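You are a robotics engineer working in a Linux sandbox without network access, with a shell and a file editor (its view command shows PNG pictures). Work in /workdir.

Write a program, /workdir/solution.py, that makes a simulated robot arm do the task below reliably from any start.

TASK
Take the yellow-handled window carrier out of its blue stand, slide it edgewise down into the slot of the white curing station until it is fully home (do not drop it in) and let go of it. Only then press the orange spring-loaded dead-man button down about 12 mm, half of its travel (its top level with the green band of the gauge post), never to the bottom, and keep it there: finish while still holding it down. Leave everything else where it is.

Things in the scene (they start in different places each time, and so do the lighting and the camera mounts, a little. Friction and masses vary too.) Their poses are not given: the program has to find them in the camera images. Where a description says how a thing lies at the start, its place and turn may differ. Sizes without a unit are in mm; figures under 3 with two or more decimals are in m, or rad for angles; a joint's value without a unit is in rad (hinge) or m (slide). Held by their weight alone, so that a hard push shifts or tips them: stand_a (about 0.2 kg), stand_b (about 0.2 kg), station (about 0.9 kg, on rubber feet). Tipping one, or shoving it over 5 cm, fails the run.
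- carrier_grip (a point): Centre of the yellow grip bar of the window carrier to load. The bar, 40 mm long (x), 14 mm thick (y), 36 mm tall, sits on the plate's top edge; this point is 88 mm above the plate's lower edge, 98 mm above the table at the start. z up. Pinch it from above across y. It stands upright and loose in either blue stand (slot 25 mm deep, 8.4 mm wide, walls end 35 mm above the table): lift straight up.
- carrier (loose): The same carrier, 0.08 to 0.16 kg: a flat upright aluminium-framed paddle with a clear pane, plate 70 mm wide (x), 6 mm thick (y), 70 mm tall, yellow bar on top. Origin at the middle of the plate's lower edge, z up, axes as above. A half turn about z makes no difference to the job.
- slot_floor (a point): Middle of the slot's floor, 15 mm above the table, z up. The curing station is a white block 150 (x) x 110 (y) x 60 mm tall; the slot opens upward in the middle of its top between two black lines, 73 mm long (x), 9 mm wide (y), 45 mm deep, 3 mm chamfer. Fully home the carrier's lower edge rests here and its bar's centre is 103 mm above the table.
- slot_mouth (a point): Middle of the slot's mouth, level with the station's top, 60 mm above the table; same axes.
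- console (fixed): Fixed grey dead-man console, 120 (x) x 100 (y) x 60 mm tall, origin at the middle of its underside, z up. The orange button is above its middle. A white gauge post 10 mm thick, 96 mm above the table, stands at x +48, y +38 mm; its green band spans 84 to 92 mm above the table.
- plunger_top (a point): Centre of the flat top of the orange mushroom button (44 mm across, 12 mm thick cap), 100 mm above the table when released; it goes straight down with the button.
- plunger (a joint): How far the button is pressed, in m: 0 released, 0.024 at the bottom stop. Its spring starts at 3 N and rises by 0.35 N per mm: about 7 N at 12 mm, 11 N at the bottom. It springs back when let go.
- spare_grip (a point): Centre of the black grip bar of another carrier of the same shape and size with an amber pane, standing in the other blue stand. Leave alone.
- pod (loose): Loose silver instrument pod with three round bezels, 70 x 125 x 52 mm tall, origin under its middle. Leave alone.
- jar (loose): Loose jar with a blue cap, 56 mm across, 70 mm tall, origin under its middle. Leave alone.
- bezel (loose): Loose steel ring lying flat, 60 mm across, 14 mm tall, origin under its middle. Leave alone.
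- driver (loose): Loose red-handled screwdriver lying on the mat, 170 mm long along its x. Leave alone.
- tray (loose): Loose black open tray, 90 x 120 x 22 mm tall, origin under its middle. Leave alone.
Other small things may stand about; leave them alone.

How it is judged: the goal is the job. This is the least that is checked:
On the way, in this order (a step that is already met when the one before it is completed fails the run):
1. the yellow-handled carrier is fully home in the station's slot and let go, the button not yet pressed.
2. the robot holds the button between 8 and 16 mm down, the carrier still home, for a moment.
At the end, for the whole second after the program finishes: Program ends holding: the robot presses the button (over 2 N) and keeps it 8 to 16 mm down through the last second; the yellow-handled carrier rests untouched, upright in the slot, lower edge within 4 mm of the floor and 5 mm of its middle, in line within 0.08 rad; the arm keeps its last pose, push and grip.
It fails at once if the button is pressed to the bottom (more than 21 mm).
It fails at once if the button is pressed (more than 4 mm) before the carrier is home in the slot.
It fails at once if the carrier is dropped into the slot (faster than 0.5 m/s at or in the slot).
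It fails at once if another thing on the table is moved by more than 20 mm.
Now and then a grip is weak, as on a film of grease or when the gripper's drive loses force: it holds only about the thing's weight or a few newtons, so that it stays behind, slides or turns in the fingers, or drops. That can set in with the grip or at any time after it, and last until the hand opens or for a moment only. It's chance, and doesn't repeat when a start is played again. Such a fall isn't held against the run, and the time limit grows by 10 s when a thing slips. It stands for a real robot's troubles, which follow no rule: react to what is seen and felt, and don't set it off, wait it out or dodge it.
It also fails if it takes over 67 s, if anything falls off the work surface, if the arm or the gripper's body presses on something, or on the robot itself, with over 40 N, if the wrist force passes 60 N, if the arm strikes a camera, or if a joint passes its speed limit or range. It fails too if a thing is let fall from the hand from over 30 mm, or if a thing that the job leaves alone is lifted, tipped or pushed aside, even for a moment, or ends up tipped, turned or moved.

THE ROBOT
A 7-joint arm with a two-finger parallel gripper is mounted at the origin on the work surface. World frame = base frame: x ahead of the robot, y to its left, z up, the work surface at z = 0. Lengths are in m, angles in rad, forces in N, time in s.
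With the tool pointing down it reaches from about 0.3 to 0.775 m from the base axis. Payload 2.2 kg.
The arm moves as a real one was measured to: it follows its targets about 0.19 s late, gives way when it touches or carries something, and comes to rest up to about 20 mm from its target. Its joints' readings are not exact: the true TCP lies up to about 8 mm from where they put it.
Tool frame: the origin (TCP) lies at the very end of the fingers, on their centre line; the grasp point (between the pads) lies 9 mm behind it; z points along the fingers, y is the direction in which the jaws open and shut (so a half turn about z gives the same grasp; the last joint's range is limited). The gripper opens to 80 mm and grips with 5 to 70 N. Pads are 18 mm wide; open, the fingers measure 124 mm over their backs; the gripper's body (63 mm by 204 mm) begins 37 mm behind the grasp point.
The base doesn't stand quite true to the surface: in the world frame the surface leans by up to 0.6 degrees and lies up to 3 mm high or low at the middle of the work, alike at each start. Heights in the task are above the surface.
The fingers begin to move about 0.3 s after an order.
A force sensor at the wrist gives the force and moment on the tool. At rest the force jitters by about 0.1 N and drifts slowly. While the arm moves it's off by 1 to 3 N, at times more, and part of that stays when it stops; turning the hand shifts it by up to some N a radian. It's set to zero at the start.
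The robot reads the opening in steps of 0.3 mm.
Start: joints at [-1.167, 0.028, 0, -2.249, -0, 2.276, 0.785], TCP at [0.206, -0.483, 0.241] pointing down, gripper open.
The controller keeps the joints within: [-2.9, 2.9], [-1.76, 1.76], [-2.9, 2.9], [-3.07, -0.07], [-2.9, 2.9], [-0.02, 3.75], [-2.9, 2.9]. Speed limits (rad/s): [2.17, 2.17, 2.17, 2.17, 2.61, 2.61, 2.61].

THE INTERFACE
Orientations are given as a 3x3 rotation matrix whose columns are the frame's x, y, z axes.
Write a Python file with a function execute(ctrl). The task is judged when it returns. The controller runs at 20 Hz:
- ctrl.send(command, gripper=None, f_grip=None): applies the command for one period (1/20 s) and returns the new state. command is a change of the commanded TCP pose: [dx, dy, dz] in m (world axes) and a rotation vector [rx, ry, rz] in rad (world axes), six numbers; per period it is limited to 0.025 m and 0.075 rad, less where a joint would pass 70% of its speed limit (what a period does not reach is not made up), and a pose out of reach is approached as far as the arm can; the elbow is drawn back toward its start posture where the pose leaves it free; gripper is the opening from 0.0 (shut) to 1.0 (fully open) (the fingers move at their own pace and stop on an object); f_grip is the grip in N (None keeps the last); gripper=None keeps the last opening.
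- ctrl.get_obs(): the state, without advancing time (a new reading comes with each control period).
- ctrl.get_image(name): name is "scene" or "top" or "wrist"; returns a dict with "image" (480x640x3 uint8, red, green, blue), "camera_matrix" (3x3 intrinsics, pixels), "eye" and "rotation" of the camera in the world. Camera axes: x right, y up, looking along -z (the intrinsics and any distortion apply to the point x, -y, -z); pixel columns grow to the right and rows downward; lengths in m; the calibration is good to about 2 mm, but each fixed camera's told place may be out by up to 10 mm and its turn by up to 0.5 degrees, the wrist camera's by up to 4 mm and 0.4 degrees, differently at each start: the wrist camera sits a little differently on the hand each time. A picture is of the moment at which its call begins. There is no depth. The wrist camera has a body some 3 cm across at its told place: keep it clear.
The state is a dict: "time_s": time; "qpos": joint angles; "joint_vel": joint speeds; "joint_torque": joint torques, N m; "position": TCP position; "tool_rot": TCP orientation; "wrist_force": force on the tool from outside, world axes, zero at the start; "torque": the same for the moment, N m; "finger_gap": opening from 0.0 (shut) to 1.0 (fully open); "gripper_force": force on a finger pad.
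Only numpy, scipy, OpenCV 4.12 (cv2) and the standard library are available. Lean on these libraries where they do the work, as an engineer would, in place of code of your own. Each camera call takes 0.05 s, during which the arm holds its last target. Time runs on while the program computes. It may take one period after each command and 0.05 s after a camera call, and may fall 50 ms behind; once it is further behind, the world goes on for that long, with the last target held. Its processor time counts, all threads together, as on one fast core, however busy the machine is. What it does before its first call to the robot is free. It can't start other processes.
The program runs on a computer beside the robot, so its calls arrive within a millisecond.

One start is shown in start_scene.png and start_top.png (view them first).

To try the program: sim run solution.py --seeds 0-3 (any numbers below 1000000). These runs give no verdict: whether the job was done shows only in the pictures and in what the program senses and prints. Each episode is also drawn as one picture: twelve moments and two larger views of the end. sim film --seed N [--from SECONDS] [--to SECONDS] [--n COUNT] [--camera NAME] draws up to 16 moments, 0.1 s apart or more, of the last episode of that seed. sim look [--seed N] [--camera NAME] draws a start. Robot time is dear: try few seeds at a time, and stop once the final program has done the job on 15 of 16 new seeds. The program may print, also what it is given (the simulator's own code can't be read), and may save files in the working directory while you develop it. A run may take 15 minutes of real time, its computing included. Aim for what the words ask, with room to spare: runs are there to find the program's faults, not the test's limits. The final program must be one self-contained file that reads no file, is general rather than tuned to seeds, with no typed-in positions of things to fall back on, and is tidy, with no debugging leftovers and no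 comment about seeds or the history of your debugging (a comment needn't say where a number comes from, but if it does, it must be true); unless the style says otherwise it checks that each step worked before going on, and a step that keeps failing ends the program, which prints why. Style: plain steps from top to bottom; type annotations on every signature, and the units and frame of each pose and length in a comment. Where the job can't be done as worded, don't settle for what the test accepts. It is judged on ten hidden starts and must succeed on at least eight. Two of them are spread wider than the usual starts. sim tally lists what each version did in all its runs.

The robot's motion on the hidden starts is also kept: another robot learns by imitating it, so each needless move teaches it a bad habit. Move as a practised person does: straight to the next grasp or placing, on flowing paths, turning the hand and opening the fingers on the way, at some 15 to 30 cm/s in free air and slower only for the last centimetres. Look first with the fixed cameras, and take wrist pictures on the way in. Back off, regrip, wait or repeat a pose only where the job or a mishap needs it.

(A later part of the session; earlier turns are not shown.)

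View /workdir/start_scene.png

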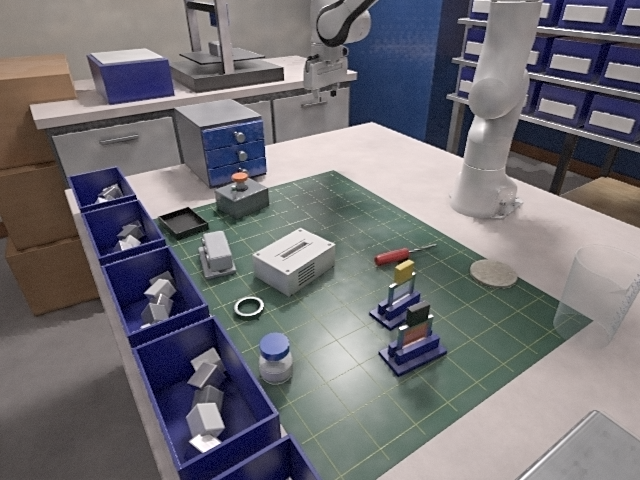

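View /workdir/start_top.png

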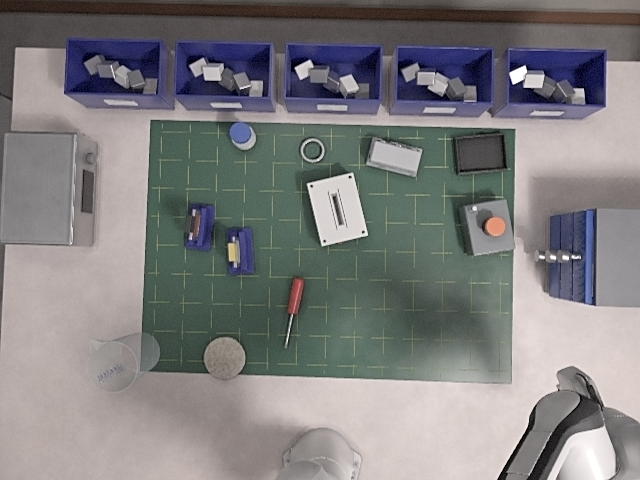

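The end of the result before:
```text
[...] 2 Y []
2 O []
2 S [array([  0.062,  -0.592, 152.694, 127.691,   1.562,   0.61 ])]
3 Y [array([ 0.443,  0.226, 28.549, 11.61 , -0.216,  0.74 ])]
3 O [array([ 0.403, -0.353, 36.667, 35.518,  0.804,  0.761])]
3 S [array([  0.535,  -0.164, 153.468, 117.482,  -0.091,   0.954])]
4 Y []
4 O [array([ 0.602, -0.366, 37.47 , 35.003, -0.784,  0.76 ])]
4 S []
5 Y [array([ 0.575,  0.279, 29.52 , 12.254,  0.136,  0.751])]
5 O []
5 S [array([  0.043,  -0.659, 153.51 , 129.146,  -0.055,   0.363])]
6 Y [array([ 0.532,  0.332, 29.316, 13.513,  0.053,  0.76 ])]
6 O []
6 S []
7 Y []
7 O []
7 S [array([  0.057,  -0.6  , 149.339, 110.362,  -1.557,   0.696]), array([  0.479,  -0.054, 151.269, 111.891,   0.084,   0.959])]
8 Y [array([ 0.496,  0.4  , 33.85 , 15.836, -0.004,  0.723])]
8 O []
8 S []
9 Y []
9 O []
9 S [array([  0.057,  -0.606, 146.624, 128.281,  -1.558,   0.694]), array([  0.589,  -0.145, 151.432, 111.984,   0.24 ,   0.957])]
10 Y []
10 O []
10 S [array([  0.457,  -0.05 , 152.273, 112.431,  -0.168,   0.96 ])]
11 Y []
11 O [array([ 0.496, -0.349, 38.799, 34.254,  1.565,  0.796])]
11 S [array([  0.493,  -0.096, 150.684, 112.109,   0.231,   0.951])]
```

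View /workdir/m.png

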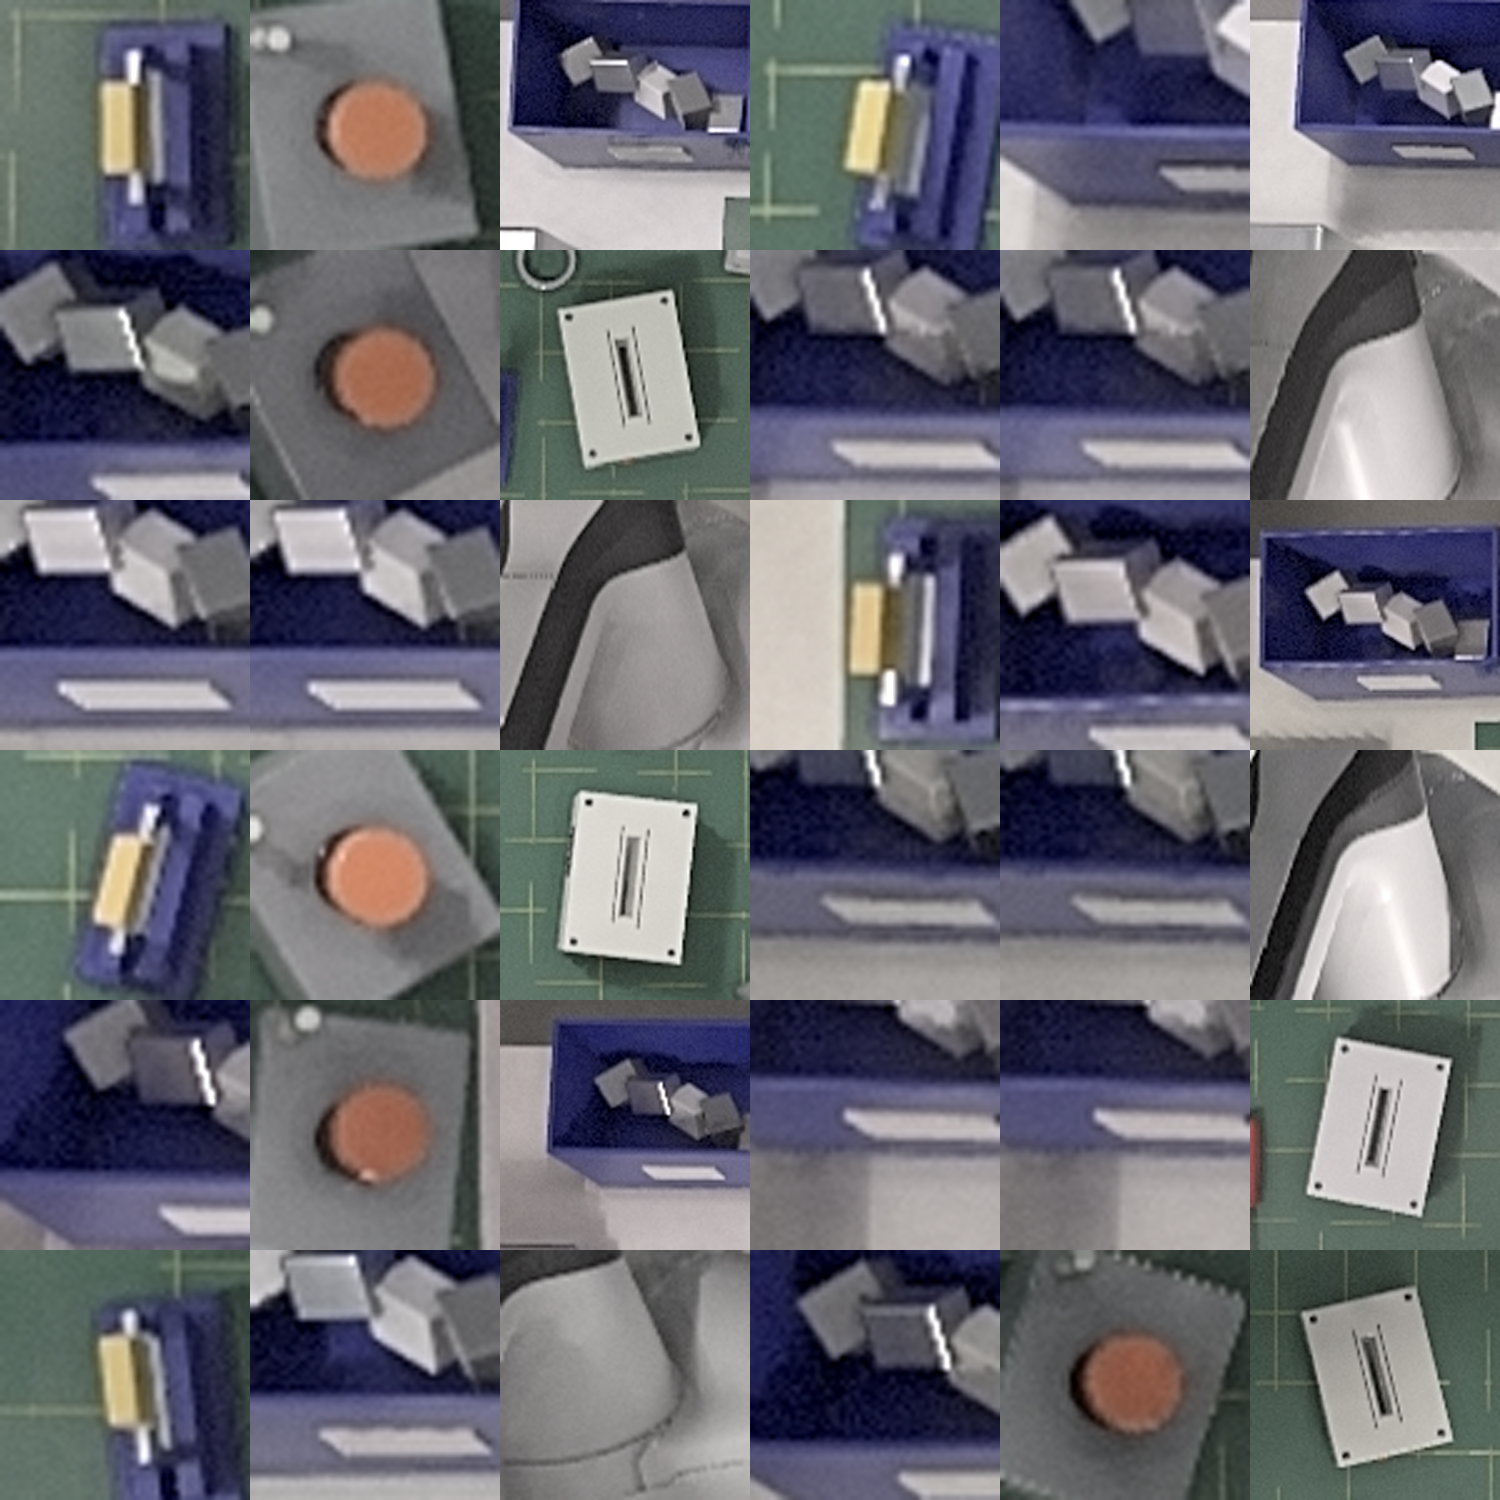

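```bash
cd /workdir; cat > coarse.py <<'E'
import pickle,cv2,numpy as np,time
def homog(v,z):
    K=v['camera_matrix']; M=K@np.diag([1,-1,-1])@v['rotation'].T
    return M@np.c_[[1,0,0],[0,1,0],np.array([0,0,z])-v['eye']]
X0,Y0,W,H=0.2,-0.56,0.64,1.12
def ortho(v,ch,z,s):
    A=np.array([[s,0,X0],[0,s,Y0],[0,0,1]])
    return cv2.warpPerspective(ch,homog(v,z)@A,(int(W/s),int(H/s)),flags=cv2.INTER_LINEAR|cv2.WARP_INVERSE_MAP)
def match(im,s,shape,half,yaws):
    n=int(half/s); g=np.arange(-n*3-1,n*3+2)*s/3; gx,gy=np.meshgrid(g,g); best=(-9,)
    for t in yaws:
        x=np.cos(t)*gx+np.sin(t)*gy; y=-np.sin(t)*gx+np.cos(t)*gy
        T=cv2.resize(shape(abs(x),abs(y)).astype(np.float32),(2*n+1,2*n+1),interpolation=cv2.INTER_AREA)
        r=cv2.matchTemplate(im,T-T.mean(),cv2.TM_CCORR)/T.sum()
        _,m,_,l=cv2.minMaxLoc(r)
        if m>best[0]: best=(m,X0+(l[0]+n)*s,Y0+(l[1]+n)*s,t)
    return np.array(best)
def coarse(v):
    im=v['image'].astype(np.float32); r,g,b=im.transpose(2,0,1)
    yel=np.clip(np.minimum(r,g)-b-1.0*np.maximum(0,(r-g)-0.6*(g-b))-2*np.maximum(0,g-r),0,None)
    org=np.clip(np.minimum(r-g,4*(g-b)),0,None)
    Y=match(ortho(v,yel,0.116,0.002),0.002,lambda x,y:(x<.02)&(y<.007),0.03,np.arange(-1.5,1.6,0.1))
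    O=match(ortho(v,org,0.1,0.002),0.002,lambda x,y:np.hypot(x,y)<.022,0.034,[0])
    gr=im.min(2)
    bh=cv2.morphologyEx(gr,cv2.MORPH_BLACKHAT,np.ones((11,11)))
    S=match(ortho(v,gr,0.06,0.003),0.003,lambda x,y:(x<.075)&(y<.055),0.1,np.arange(-1.5,1.6,0.1))
    return Y,O,S
if __name__=='__main__':
    np.set_printoptions(precision=3,suppress=True)
    for k in range(12):
        v=pickle.load(open(f'd/cap_{k}.pkl','rb'))['top']
        t=time.process_time(); r=coarse(v)
        print(k,*r,time.process_time()-t)
        for c,z in zip(r,(.116,.1,.06)):
            p=homog(v,z)@[c[1],c[2],1]; p=(p[:2]/p[2]).round().astype(int); print('    ',v['image'][p[1],p[0]],end='')
        print()
E
python3 coarse.py
```

```text
0 [34.086  0.456  0.278  0.   ] [34.346  0.424 -0.312  0.   ] [67.607  0.452 -0.089 -0.2  ] 0.16872308500000005
     [215 194 138]     [181 117  88]     [30 26 26]
1 [38.15   0.568  0.25   0.4  ] [32.669  0.388 -0.412  0.   ] [57.946  0.599 -0.002  0.2  ] 0.131654995
     [210 200 137]     [162 103  77]     [33 34 28]
2 [34.602  0.556  0.116 -0.3  ] [33.006  0.458 -0.314  0.   ] [66.533  0.542 -0.098 -0.3  ] 0.15423467200000007
     [221 205 143]     [203 143 116]     [65 62 60]
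3 [33.041  0.444  0.228 -0.2  ] [39.148  0.404 -0.352  0.   ] [68.004  0.533 -0.167 -0.1  ] 0.12329967900000005
     [232 206 150]     [209 137 104]     [153 150 146]
4 [36.37   0.462  0.23   0.   ] [31.898  0.602 -0.366  0.   ] [48.832  0.53   0.007  0.1  ] 0.16298634
     [211 189 130]     [157  98  78]     [82 78 77]
5 [33.605  0.574  0.28   0.2  ] [36.776  0.404 -0.242  0.   ] [67.118  0.506  0.034  0.   ] 0.1430446350000001
     [209 189 135]     [187 120  97]     [66 64 64]
6 [40.021  0.532  0.334 -0.1  ] [39.268  0.496 -0.368  0.   ] [70.259  0.551 -0.047 -0.2  ] 0.154644338
     [231 213 149]     [219 148 114]     [66 62 64]
7 [32.435  0.572  0.186  0.4  ] [34.986  0.368 -0.412  0.   ] [51.423  0.479 -0.053  0.1  ] 0.14328235300000003
     [206 188 133]     [209 144 114]     [70 67 66]
8 [30.349  0.496  0.402  0.   ] [37.814  0.56  -0.332  0.   ] [59.676  0.443 -0.17  -0.1  ] 0.150049584
     [222 196 144]     [201 132 103]     [69 64 63]
9 [31.461  0.502  0.162  0.2  ] [24.512  0.356 -0.314  0.   ] [57.765  0.59  -0.146  0.2  ] 0.14514909899999995
     [168 157 105]     [149 103  82]     [116 112 106]
10 [37.345  0.526  0.214 -0.1  ] [37.389  0.464 -0.31   0.   ] [61.527  0.458 -0.05  -0.2  ] 0.15546249800000012
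     [212 204 143]     [199 130 104]     [48 45 45]
11 [37.628  0.564  0.296  0.2  ] [28.213  0.494 -0.35   0.   ] [47.42   0.494 -0.095  0.2  ] 0.1592594759999999
     [182 174 115]     [138  85  66]     [36 34 30]
```

```bash
cd /workdir; (sed '/^if __name__/,$d' coarse.py; cat <<'E'
from scipy.spatial.transform import Rotation as Rot
import glob
def down(yaw): return Rot.from_euler('z',yaw)*Rot.from_euler('x',np.pi)
def execute(ctrl):
    o=ctrl.get_obs(); top=ctrl.get_image('top'); Y,O,S=coarse(top)
    st={'p':o['position'].copy(),'R':Rot.from_matrix(o['tool_rot'])}; log=[]; ims=[]
    def go(p,yaw,T,hold,g=None):
        p0,R0=st['p'],st['R']; w=(down(yaw)*R0.inv()).as_rotvec(); n=int(T*20)
        for i in range(1,n+1+int(hold*20)):
            u=min(1,i/n); u=u*u*(3-2*u)
            q=p0+(np.array(p)-p0)*u; R=Rot.from_rotvec(w*u)*R0
            o=ctrl.send(np.r_[q-st['p'],(R*st['R'].inv()).as_rotvec()],g)
            st['p'],st['R']=q,R; log.append((q,R.as_matrix(),o))
    def snap(): 
        ob=ctrl.get_obs(); v=ctrl.get_image('wrist'); v['obs']=ob; ims.append(v)
    go([S[1],S[2],0.24],S[3],2.5,0.6); snap()
    go([Y[1],Y[2],0.2],Y[3],1.8,1.0,0.5); snap()
    go([Y[1],Y[2],0.15],Y[3],0.7,1.0); snap()
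    go([S[1],S[2],0.18],S[3],1.8,1.0,0.18); snap()
    go([O[1],O[2],0.18],0,1.8,1.0,0); snap()
    go([O[1],O[2],0.135],0,0.7,1.0); snap()
    pickle.dump((Y,O,S,top,log,ims),open(f'd/ex_{S[1]:.3f}.pkl','wb'))
E
) > ex.py; sim run ex.py --seeds 0-1; ls d/ex*
cat > exv.py <<'E'
import pickle,glob,cv2,numpy as np
from scipy.spatial.transform import Rotation as Rot
np.set_printoptions(precision=1,suppress=True,linewidth=200)
rows=[]
for j,f in enumerate(sorted(glob.glob('d/ex_*'))):
    Y,O,S,top,log,ims=pickle.load(open(f,'rb'))
    a=[v['image'][:,:,::-1] for v in ims]; rows+=[np.hstack(a[:3]),np.hstack(a[3:])]
    for v in ims:
        o=v['obs']; print(np.round(o['tool_rot'].T@(v['eye']-o['position'])*1000,2).tolist(),np.round(Rot.from_matrix(o['tool_rot'].T@v['rotation']).as_rotvec(),4).tolist())
    if j==0:
      for q,R,o in log[::3]: print('%.2f'%o['time_s'],q*1000,(o['position']-q)*1000,Rot.from_matrix(o['tool_rot']@R.T).as_rotvec()*1000,o['wrist_force'],'%.2f'%o['finger_gap'])
cv2.imwrite('m.png',np.vstack(rows))
E
python3 exv.py
```

View /workdir/m.png

```text
seed 0: ran (16.55 s)
  peaks (forces smoothed over 0.04 s; joint_speed as a share of its limit): {'wrist_N': 0.87, 'joint_speed': 0.24}
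seed 1: ran (16.55 s)
  peaks (forces smoothed over 0.04 s; joint_speed as a share of its limit): {'wrist_N': 1.22, 'joint_speed': 0.23}
seed 0 drawn, picture: /workdir/pics/film_14_0.png
seed 1 drawn, picture: /workdir/pics/film_14_1.png
2 run
d/ex_0.542.pkl
d/ex_0.599.pkl
[79.74, -0.93, -91.88] [2.0165, 2.0175, 0.3802]
[79.74, -0.93, -91.88] [2.0166, 2.0175, 0.3802]
[79.74, -0.93, -91.88] [2.0166, 2.0175, 0.3802]
[79.74, -0.93, -91.88] [2.0166, 2.0175, 0.3802]
[79.74, -0.93, -91.88] [2.0165, 2.0175, 0.3802]
[79.74, -0.93, -91.88] [2.0165, 2.0175, 0.3802]
0.10 [ 206.6 -482.2  238.9] [-0.4 -0.5 -0. ] [ 0.  0. -1.] [-0.  -0.1  0. ] 1.00
0.25 [ 212.3 -475.6  238.9] [-6.1 -7.  -0. ] [  0.1   0.1 -15.7] [-0.1 -0.2 -0. ] 1.00
0.40 [ 224.1 -462.1  238.9] [-15.3 -19.2  -0.3] [  0.6   0.3 -40.6] [-1.1 -0.5  0.5] 1.00
0.55 [ 241.1 -442.6  239. ] [-21.  -30.8  -2.8] [  6.2   2.8 -58.8] [-0.9 -0.3 -0.7] 1.00
0.70 [ 262.5 -418.1  239.1] [-23.9 -38.9  -5.6] [ 13.8   7.2 -68.1] [-1.3 -0.5 -0.2] 1.00
0.85 [ 287.4 -389.7  239.1] [-26.4 -44.   -5.9] [ 17.3  11.8 -71.6] [-0.5 -1.1  0.1] 1.00
1.00 [ 314.8 -358.2  239.2] [-29.1 -47.2  -4.7] [ 17.2  16.4 -71.2] [-1.  -0.1 -0.5] 1.00
1.15 [ 344.  -324.8  239.3] [-31.1 -48.2  -3.4] [ 16.8  18.9 -74. ] [-0.8 -0.1 -0. ] 1.00
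1.30 [ 374.1 -290.3  239.4] [-32.1 -47.8  -2.6] [ 15.   19.9 -76.5] [-2.3 -0.2 -0.2] 1.00
1.45 [ 404.2 -255.9  239.5] [-32.7 -46.3  -2. ] [ 12.   20.3 -76.9] [-1.7 -0.9 -0.1] 1.00
1.60 [ 433.4 -222.4  239.6] [-34.1 -43.3  -2. ] [  7.1  19.7 -74.9] [-1.5  0.6  0.1] 1.00
1.75 [ 460.9 -191.   239.7] [-37.5 -38.1  -1.4] [  0.9  17.2 -71.2] [-2.2  0.7 -0.6] 1.00
1.90 [ 485.7 -162.5  239.8] [-38.4 -32.7   1.4] [ -2.5   9.7 -65.8] [-1.9 -0.3  0. ] 1.00
2.05 [ 507.1 -138.   239.9] [-35.6 -27.2   3. ] [  0.5   0.5 -58.3] [-1.4  0.   0.1] 1.00
2.20 [ 524.1 -118.5  239.9] [-30.6 -22.1   2.6] [  1.6  -5.  -45.9] [-3.2 -0.3  0. ] 1.00
2.35 [ 535.9 -105.   240. ] [-23.4 -16.    1.2] [  2.4  -9.3 -29.9] [-2.4 -0.3 -0.6] 1.00
2.50 [541.6 -98.5 240. ] [-14.5  -8.   -0.2] [  4.1 -13.3 -10.3] [-2.7 -0.4 -0.5] 1.00
2.65 [542. -98. 240.] [-5.8  0.5 -1.3] [  6.4 -16.    8.6] [-2.2 -0.2 -0.2] 1.00
2.80 [542. -98. 240.] [-2.7  1.9 -2.1] [  7.5 -16.7  12.3] [-2.6 -0.5 -0.4] 1.00
2.95 [542. -98. 240.] [-2.4  0.3 -2.1] [  6.3 -16.8   9.6] [-2.7 -0.7 -0. ] 1.00
3.10 [542. -98. 240.] [-2.3 -0.4 -2.1] [  4.8 -16.6   8.6] [-2.5 -0.5 -0.2] 1.00
3.30 [542.1 -96.1 239.6] [-2.4 -2.2 -1.8] [  3.2 -16.2   9.2] [-2.6 -0.6 -0.3] 1.00
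3.45 [542.7 -86.8 237.9] [ -2.8 -10.5  -0.2] [  2.4 -15.8  11.3] [-3.1 -1.   0. ] 1.00
3.60 [543.8 -71.  235. ] [ -2.8 -19.9   2.3] [  2.2 -14.9  14.8] [-3.3 -1.3 -0.6] 0.93
3.75 [545.1 -50.3 231.1] [ -2.2 -26.    4.6] [  3.6 -12.1  15.6] [-3.  -1.  -0.4] 0.74
3.90 [546.7 -26.1 226.6] [ -1.8 -29.6   6.4] [ 5.9 -7.1 15.5] [-2.7 -1.2 -0.6] 0.56
4.05 [548.4   0.1 221.7] [ -2.3 -31.9   7.5] [ 8.4 -0.1 14.4] [-2.7 -0.8  0. ] 0.50
4.20 [550.2  26.8 216.7] [ -4. -33.   8.] [ 9.4  8.4 13.2] [-2.4 -1.2  0.5] 0.50
4.35 [551.8  52.4 211.9] [ -6.  -32.4   7.9] [ 7.6 13.5 12.9] [-2.8 -1.2 -0.7] 0.50
4.50 [553.4  75.6 207.5] [ -7.9 -29.7   6.8] [ 5.4 14.1 13.1] [-2.8 -0.6 -0.4] 0.50
4.65 [554.6  94.9 203.9] [ -9.7 -25.5   5.4] [ 3.3 14.5 13.6] [-2.7 -0.6 -0.4] 0.50
4.80 [555.5 108.7 201.4] [-10.  -19.3   4.2] [ 2.4 14.8 14.2] [-3.2 -0.6 -0.5] 0.50
4.95 [556.  115.5 200.1] [ -9.5 -10.5   2.7] [ 2.9 15.6 15.1] [-2.7 -0.2 -0.2] 0.50
5.10 [556. 116. 200.] [-8.7 -1.8  0.9] [ 4.  16.6 16. ] [-3.3 -0.1 -0.4] 0.50
5.25 [556. 116. 200.] [-7.8 -0.7  0.1] [ 2.5 16.7 16.1] [-3.1 -1.   0. ] 0.50
5.40 [556. 116. 200.] [-7.  -2.4  0.1] [ 0.1 15.9 13.5] [-3.  -0.5 -0.3] 0.50
5.55 [556. 116. 200.] [-6.6 -3.1  0. ] [-2.2 15.4 12.6] [-2.8 -0.8  0.1] 0.50
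5.70 [556. 116. 200.] [-6.6 -3.1 -0.1] [-4.4 15.1 13.1] [-3.  -0.7 -0.1] 0.50
5.85 [556. 116. 200.] [-6.5 -3.1 -0.2] [-6.5 14.8 13.5] [-2.9 -0.7 -0.2] 0.50
6.00 [556. 116. 200.] [-6.4 -3.3 -0.3] [-8.5 14.5 13.5] [-2.6 -0.6 -0.1] 0.50
6.20 [556.  116.  194.1] [-6.2 -3.5  5.5] [-10.7  14.1  13.7] [-2.8 -0.6 -0.1] 0.50
6.35 [556.  116.  180.3] [-5.4 -3.4 17.3] [-10.9  11.8  13.7] [-3.  -0.6  0.6] 0.50
6.50 [556.  116.  164.6] [-3.4 -2.8 24. ] [-8.8 10.  13.6] [-3.5 -0.8  0.3] 0.50
6.65 [556.  116.  152.8] [-1.8 -2.2 20.1] [-5.4 11.3 13.2] [-2.3 -0.8 -0.1] 0.50
6.80 [556. 116. 150.] [-1.1 -1.9  7.1] [-3.2 15.  12.5] [-3.1 -0.7 -0.7] 0.50
6.95 [556. 116. 150.] [-1.2 -1.9 -1.2] [-3.5 18.2 12.3] [-3.  -0.7 -0.3] 0.50
7.10 [556. 116. 150.] [-1.1 -2.  -2. ] [-5.2 17.9 12.8] [-3.1 -0.5 -0.1] 0.50
7.25 [556. 116. 150.] [-1.  -1.9 -2. ] [-6.9 17.3 13.3] [-3.  -0.5 -0.2] 0.50
7.40 [556. 116. 150.] [-1.  -2.1 -2.1] [-8.6 16.9 13.6] [-2.9 -0.7  0. ] 0.50
7.55 [556. 116. 150.] [-0.9 -2.3 -2.2] [-10.2  16.6  13.8] [-2.8 -0.6 -0.1] 0.50
7.70 [556. 116. 150.] [-0.9 -2.4 -2.3] [-11.7  16.3  14. ] [-2.8 -0.5 -0.2] 0.50
7.90 [555.9 114.1 150.3] [-0.7 -0.7 -2.6] [-13.6  15.9  14.3] [-2.7 -0.4 -0.1] 0.50
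8.05 [555.3 104.8 151.6] [ 0.1  7.5 -4. ] [-14.6  15.8  12.3] [-2.7  0.1 -0.3] 0.50
8.20 [554.2  89.  153.8] [ 2.3 17.3 -6.4] [-17.1  15.7   2. ] [-3.3 -0.   0.1] 0.42
8.35 [552.9  68.3 156.7] [ 5.7 25.8 -9.1] [-19.6  15.4  -4. ] [-3.1 -0.7  0.1] 0.24
8.50 [551.3  44.1 160.1] [  8.4  30.9 -10.8] [-19.9  15.2  -5.2] [-2.7  0.1 -0.2] 0.18
8.65 [549.6  17.9 163.8] [  9.8  32.  -11.2] [-19.4  14.1  -6.2] [-2.8 -1.6 -0.7] 0.18
8.80 [547.8  -8.8 167.5] [ 10.3  31.2 -10.8] [-18.8  11.5  -7. ] [-2.4 -0.3 -0.5] 0.18
8.95 [546.2 -34.4 171.1] [ 10.3  29.3 -10.3] [-18.4   8.   -7.4] [-3.9 -1.3 -0.4] 0.18
9.10 [544.6 -57.6 174.3] [10.2 26.  -9.8] [-18.4   3.8  -7.8] [-3.2 -0.9 -0.2] 0.18
9.25 [543.4 -76.9 177. ] [10.  21.  -9.2] [-18.9  -0.8  -8.1] [-2.7 -0.9  0.1] 0.18
9.40 [542.5 -90.7 179. ] [ 9.2 14.4 -8.7] [-19.4  -4.5  -8.4] [-3.4 -1.1  0.4] 0.18
9.55 [542.  -97.5 179.9] [ 7.8  6.3 -8. ] [-19.9  -6.9  -8.7] [-2.8 -1.  -0.3] 0.18
9.70 [542. -98. 180.] [ 6.7 -1.2 -7.1] [-20.   -8.3  -8.9] [-2.8 -1.2 -0.2] 0.18
9.85 [542. -98. 180.] [ 6.5 -2.7 -6.9] [-20.1  -8.7  -9.1] [-2.6 -0.5  0. ] 0.18
10.00 [542. -98. 180.] [ 6.5 -2.7 -6.9] [-20.1  -8.7  -9.1] [-2.7 -0.8 -0.1] 0.18
10.15 [542. -98. 180.] [ 6.5 -2.7 -6.9] [-20.1  -8.7  -9.1] [-2.8 -0.8 -0.1] 0.18
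10.30 [542. -98. 180.] [ 6.5 -2.7 -6.9] [-20.1  -8.7  -9.1] [-2.8 -0.9 -0. ] 0.18
10.45 [542. -98. 180.] [ 6.5 -2.7 -6.9] [-20.1  -8.7  -9.1] [-2.8 -0.7 -0.1] 0.18
10.60 [542. -98. 180.] [ 6.5 -2.7 -6.9] [-20.1  -8.7  -9.1] [-2.6 -0.7  0.1] 0.18
10.80 [ 540.3 -102.3  180. ] [ 8.2  1.6 -6.9] [-19.7  -8.8 -15. ] [-2.8 -0.7 -0. ] 0.18
10.95 [ 535.8 -114.   180. ] [12.3 10.8 -6.9] [-19.6  -8.8 -26.2] [-2.4 -0.3 -0.4] 0.18
11.10 [ 528.9 -131.8  180. ] [17.1 19.  -6.8] [-19.6  -8.5 -35.8] [-2.7 -0.7 -0.5] 0.05
11.25 [ 520.2 -154.   180. ] [20.2 24.4 -6.9] [-19.4  -6.5 -43.4] [-2.7  0.   0. ] 0.00
11.40 [ 510.4 -179.3  180. ] [21.5 27.  -6.8] [-19.5  -3.9 -49.4] [-2.7 -0.9 -0.6] 0.00
11.55 [ 500. -206.  180.] [21.5 27.7 -6.4] [-19.2  -2.  -53.3] [-3.2 -0.8 -0.4] 0.00
11.70 [ 489.6 -232.8  180. ] [20.7 27.  -5.9] [-19.   -1.  -54.7] [-3.4 -1.4  0.2] 0.00
11.85 [ 479.8 -258.   180. ] [18.7 25.1 -5.8] [-18.7  -0.5 -53.4] [-3.5 -1.7  0.2] 0.00
12.00 [ 471.1 -280.3  180. ] [15.  22.4 -5.6] [-18.1  -0.  -49.4] [-3.1 -1.9 -0.7] 0.00
12.15 [ 464.2 -298.   180. ] [ 9.9 18.6 -5.5] [-17.2   0.1 -42.7] [-2.7 -1.6 -0.4] 0.00
12.30 [ 459.7 -309.8  180. ] [ 4.8 13.2 -4.8] [-17.2  -1.3 -33.3] [-3.9 -1.3 -0.5] 0.00
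12.45 [ 458. -314.  180.] [ 0.6  5.3 -3.2] [-18.7  -4.4 -21.3] [-4.1 -1.6  0.2] 0.00
12.60 [ 458. -314.  180.] [-2.1 -0.7 -2.2] [-20.1  -6.2 -13.5] [-3.4 -1.3  0.1] 0.00
12.75 [ 458. -314.  180.] [-2.3 -1.2 -2.1] [-20.3  -6.5 -11.7] [-3.6 -1.3 -0.1] 0.00
12.90 [ 458. -314.  180.] [-1.8 -0.5 -2.1] [-19.8  -6.7 -10.2] [-3.4 -1.2 -0.1] 0.00
13.05 [ 458. -314.  180.] [-1.5 -0.  -2.2] [-18.9  -7.2  -9.5] [-3.3 -1.4 -0.1] 0.00
13.20 [ 458. -314.  180.] [-1.5  0.  -2.2] [-18.   -7.7  -9.8] [-3.3 -1.4 -0. ] 0.00
13.35 [ 458. -314.  180.] [-1.6 -0.  -2.3] [-17.   -8.2 -10.1] [-3.4 -1.5 -0. ] 0.00
13.55 [ 458.  -314.   179.3] [-1.5  0.1 -1.7] [-15.9  -8.9 -10.2] [-3.5 -1.3 -0.1] 0.00
13.70 [ 458.  -314.   171.1] [-1.5  0.2  6.5] [-15.2  -9.1 -10.3] [-3.5 -1.5  0.1] 0.00
13.85 [ 458.  -314.   157.5] [-2.2  0.8 16.9] [-11.7  -4.6 -10.3] [-3.7 -1.3  0.7] 0.00
14.00 [ 458.  -314.   143.9] [-4.1  2.  20.6] [ -3.6   8.4 -10.2] [-3.6 -0.8  0.7] 0.00
14.15 [ 458.  -314.   135.7] [-4.1  1.8 15.2] [-1.9 13.6 -9.8] [-3.6 -0.7 -0.1] 0.00
14.30 [ 458. -314.  135.] [-4.2  1.7  3.4] [-0.8 17.2 -9.4] [-3.5 -1.2 -0.5] 0.00
14.45 [ 458. -314.  135.] [-4.4  1.9 -1.7] [ 0.7 19.2 -9.4] [-3.5 -1.5 -0.5] 0.00
14.60 [ 458. -314.  135.] [-4.3  1.8 -1.7] [ 1.2 18.5 -9.6] [-3.5 -1.4  0.1] 0.00
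14.75 [ 458. -314.  135.] [-4.2  1.8 -1.7] [ 1.9 17.9 -9.8] [-3.6 -1.6 -0. ] 0.00
14.90 [ 458. -314.  135.] [-4.1  1.9 -1.7] [ 2.5 17.4 -9.9] [-3.5 -1.6 -0.1] 0.00
15.05 [ 458. -314.  135.] [-4.1  2.  -1.7] [  3.2  17.  -10. ] [-3.5 -1.6  0.1] 0.00
15.20 [ 458. -314.  135.] [-4.1  2.  -1.8] [  3.8  16.6 -10.1] [-3.6 -1.6  0. ] 0.00
[79.74, -0.93, -91.87] [2.0165, 2.0175, 0.3802]
[79.74, -0.93, -91.87] [2.0165, 2.0175, 0.3802]
[79.74, -0.93, -91.87] [2.0166, 2.0175, 0.3802]
[79.74, -0.93, -91.87] [2.0165, 2.0175, 0.3802]
[79.74, -0.93, -91.87] [2.0165, 2.0175, 0.3802]
[79.74, -0.93, -91.87] [2.0165, 2.0175, 0.3802]
```

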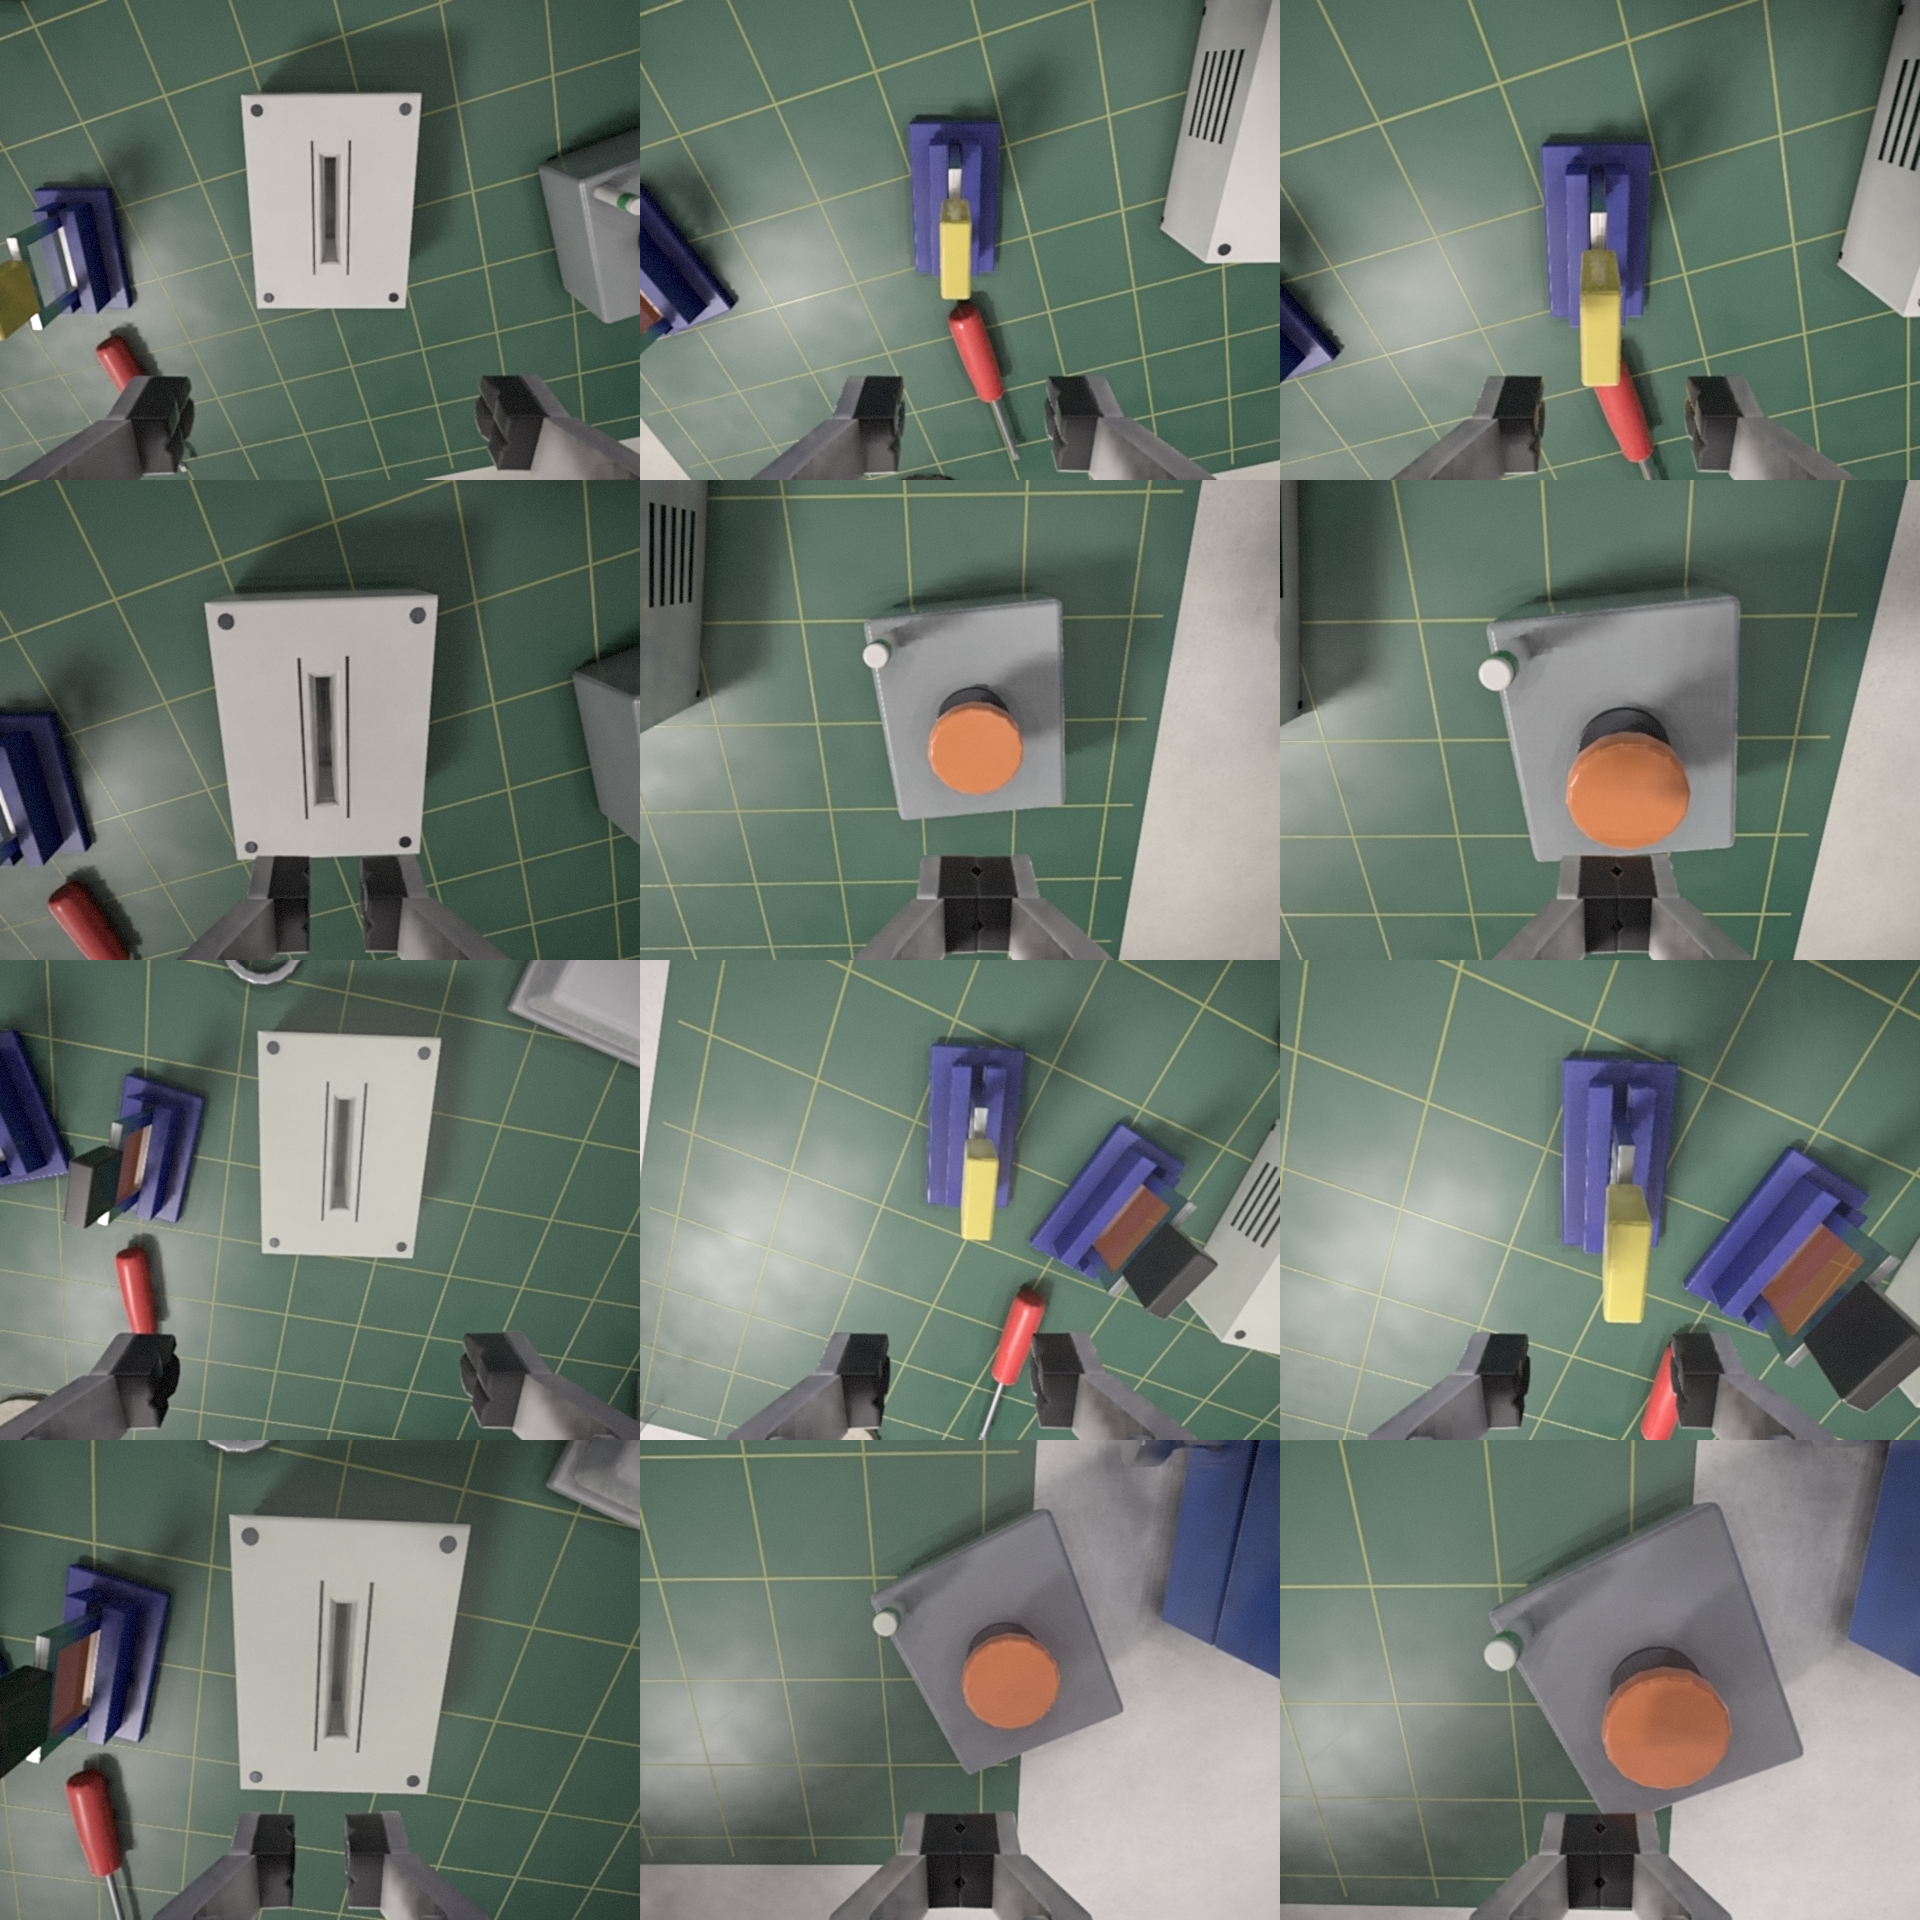

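```bash
cd /workdir; cat > kin.py <<'E'
import numpy as np
DH=[(0,.333,0),(0,0,-np.pi/2),(0,.316,np.pi/2),(.0825,0,np.pi/2),(-.0825,.384,-np.pi/2),(0,0,np.pi/2),(.088,0,np.pi/2)]
def fk(q,L=0.107+0.1124):
    T=np.eye(4); Z=[];P=[]
    for (a,d,al),t in zip(DH,q):
        ca,sa,c,s=np.cos(al),np.sin(al),np.cos(t),np.sin(t)
        T=T@np.array([[c,-s,0,a],[s*ca,c*ca,-sa,-d*sa],[s*sa,c*sa,ca,d*ca],[0,0,0,1]])
        Z.append(T[:3,2]);P.append(T[:3,3])
    p=T[:3,3]+L*T[:3,2]; Z=np.array(Z);P=np.array(P)
    return p,T[:3,:3],np.vstack([np.cross(Z,p-P).T,Z.T])
E
cat > ident.py <<'E'
import pickle,glob,numpy as np,cv2
from kin import *
from scipy.spatial.transform import Rotation as Rot
np.set_printoptions(precision=4,suppress=True,linewidth=200)
img=np.full((7*200,1600,3),255,np.uint8)
for j,f in enumerate(sorted(glob.glob('d/ex_*'))):
    Y,O,S,top,log,ims=pickle.load(open(f,'rb'))
    E=[];V=[]
    for q,R,o in log:
        p,_,J=fk(o['qpos']); e=np.r_[q-o['position'],Rot.from_matrix(R@o['tool_rot'].T).as_rotvec()]
        E.append(np.linalg.pinv(J)@e); V.append(o['joint_vel'])
    print(p-o['position'],o['qpos'])
    E=np.array(E);V=np.array(V)
    for k in range(7):
        m=abs(V[:,k])>0.02; A=np.c_[V[:,k],np.sign(V[:,k]),np.gradient(V[:,k])*20,np.ones(len(V))]
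        c=np.linalg.lstsq(A[m],E[m,k],rcond=None)[0]; print(k,c,np.std(A[m]@c-E[m,k]))
        for a,col in((E[:,k]*1200,(0,0,255)),(V[:,k]*0.16*1200,(255,0,0)),(0*V[:,k],(0,0,0))):
            cv2.polylines(img,[np.c_[np.arange(len(a))*2.6+j*800,k*200+100-a].astype(np.int32)],False,col)
cv2.imwrite('m.png',img)
E
python3 ident.py
```

View /workdir/m.png

```text
[-0.      0.     -0.0002] [-0.5386  0.2931 -0.0619 -2.2064  0.0192  2.4831  0.1822]
0 [ 0.1588 -0.0006  0.0205 -0.0062] 0.0045424899732903964
1 [ 0.2158  0.0213  0.0248 -0.0142] 0.007255804374899085
2 [ 0.2037 -0.0033 -0.0045  0.0085] 0.0061509913900017615
3 [ 0.2566  0.0232  0.0137 -0.0112] 0.004605948162169819
4 [0.1806 0.0184 0.0011 0.0021] 0.0031779181219715653
5 [0.198 0.008 0.016 0.008] 0.004763484505915045
6 [ 0.1838  0.0232  0.0143 -0.0024] 0.006420433197758112
[-0.      0.     -0.0002] [-0.7046  0.3235 -0.1117 -2.1623  0.0677  2.4661 -0.074 ]
0 [ 0.1616 -0.0057  0.0211 -0.0043] 0.006821680431351039
1 [ 0.2402  0.0205  0.0241 -0.0158] 0.008030254189867718
2 [ 0.2434 -0.0124 -0.0031  0.0045] 0.008574849051952509
3 [ 0.2409  0.0294  0.0149 -0.0154] 0.004098467087194165
4 [ 0.1807  0.0162 -0.0008 -0.0004] 0.005115701046273986
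5 [ 0.1612  0.0311  0.0157 -0.008 ] 0.008620563137343938
6 [0.162  0.026  0.0125 0.0028] 0.007397825984870717
```

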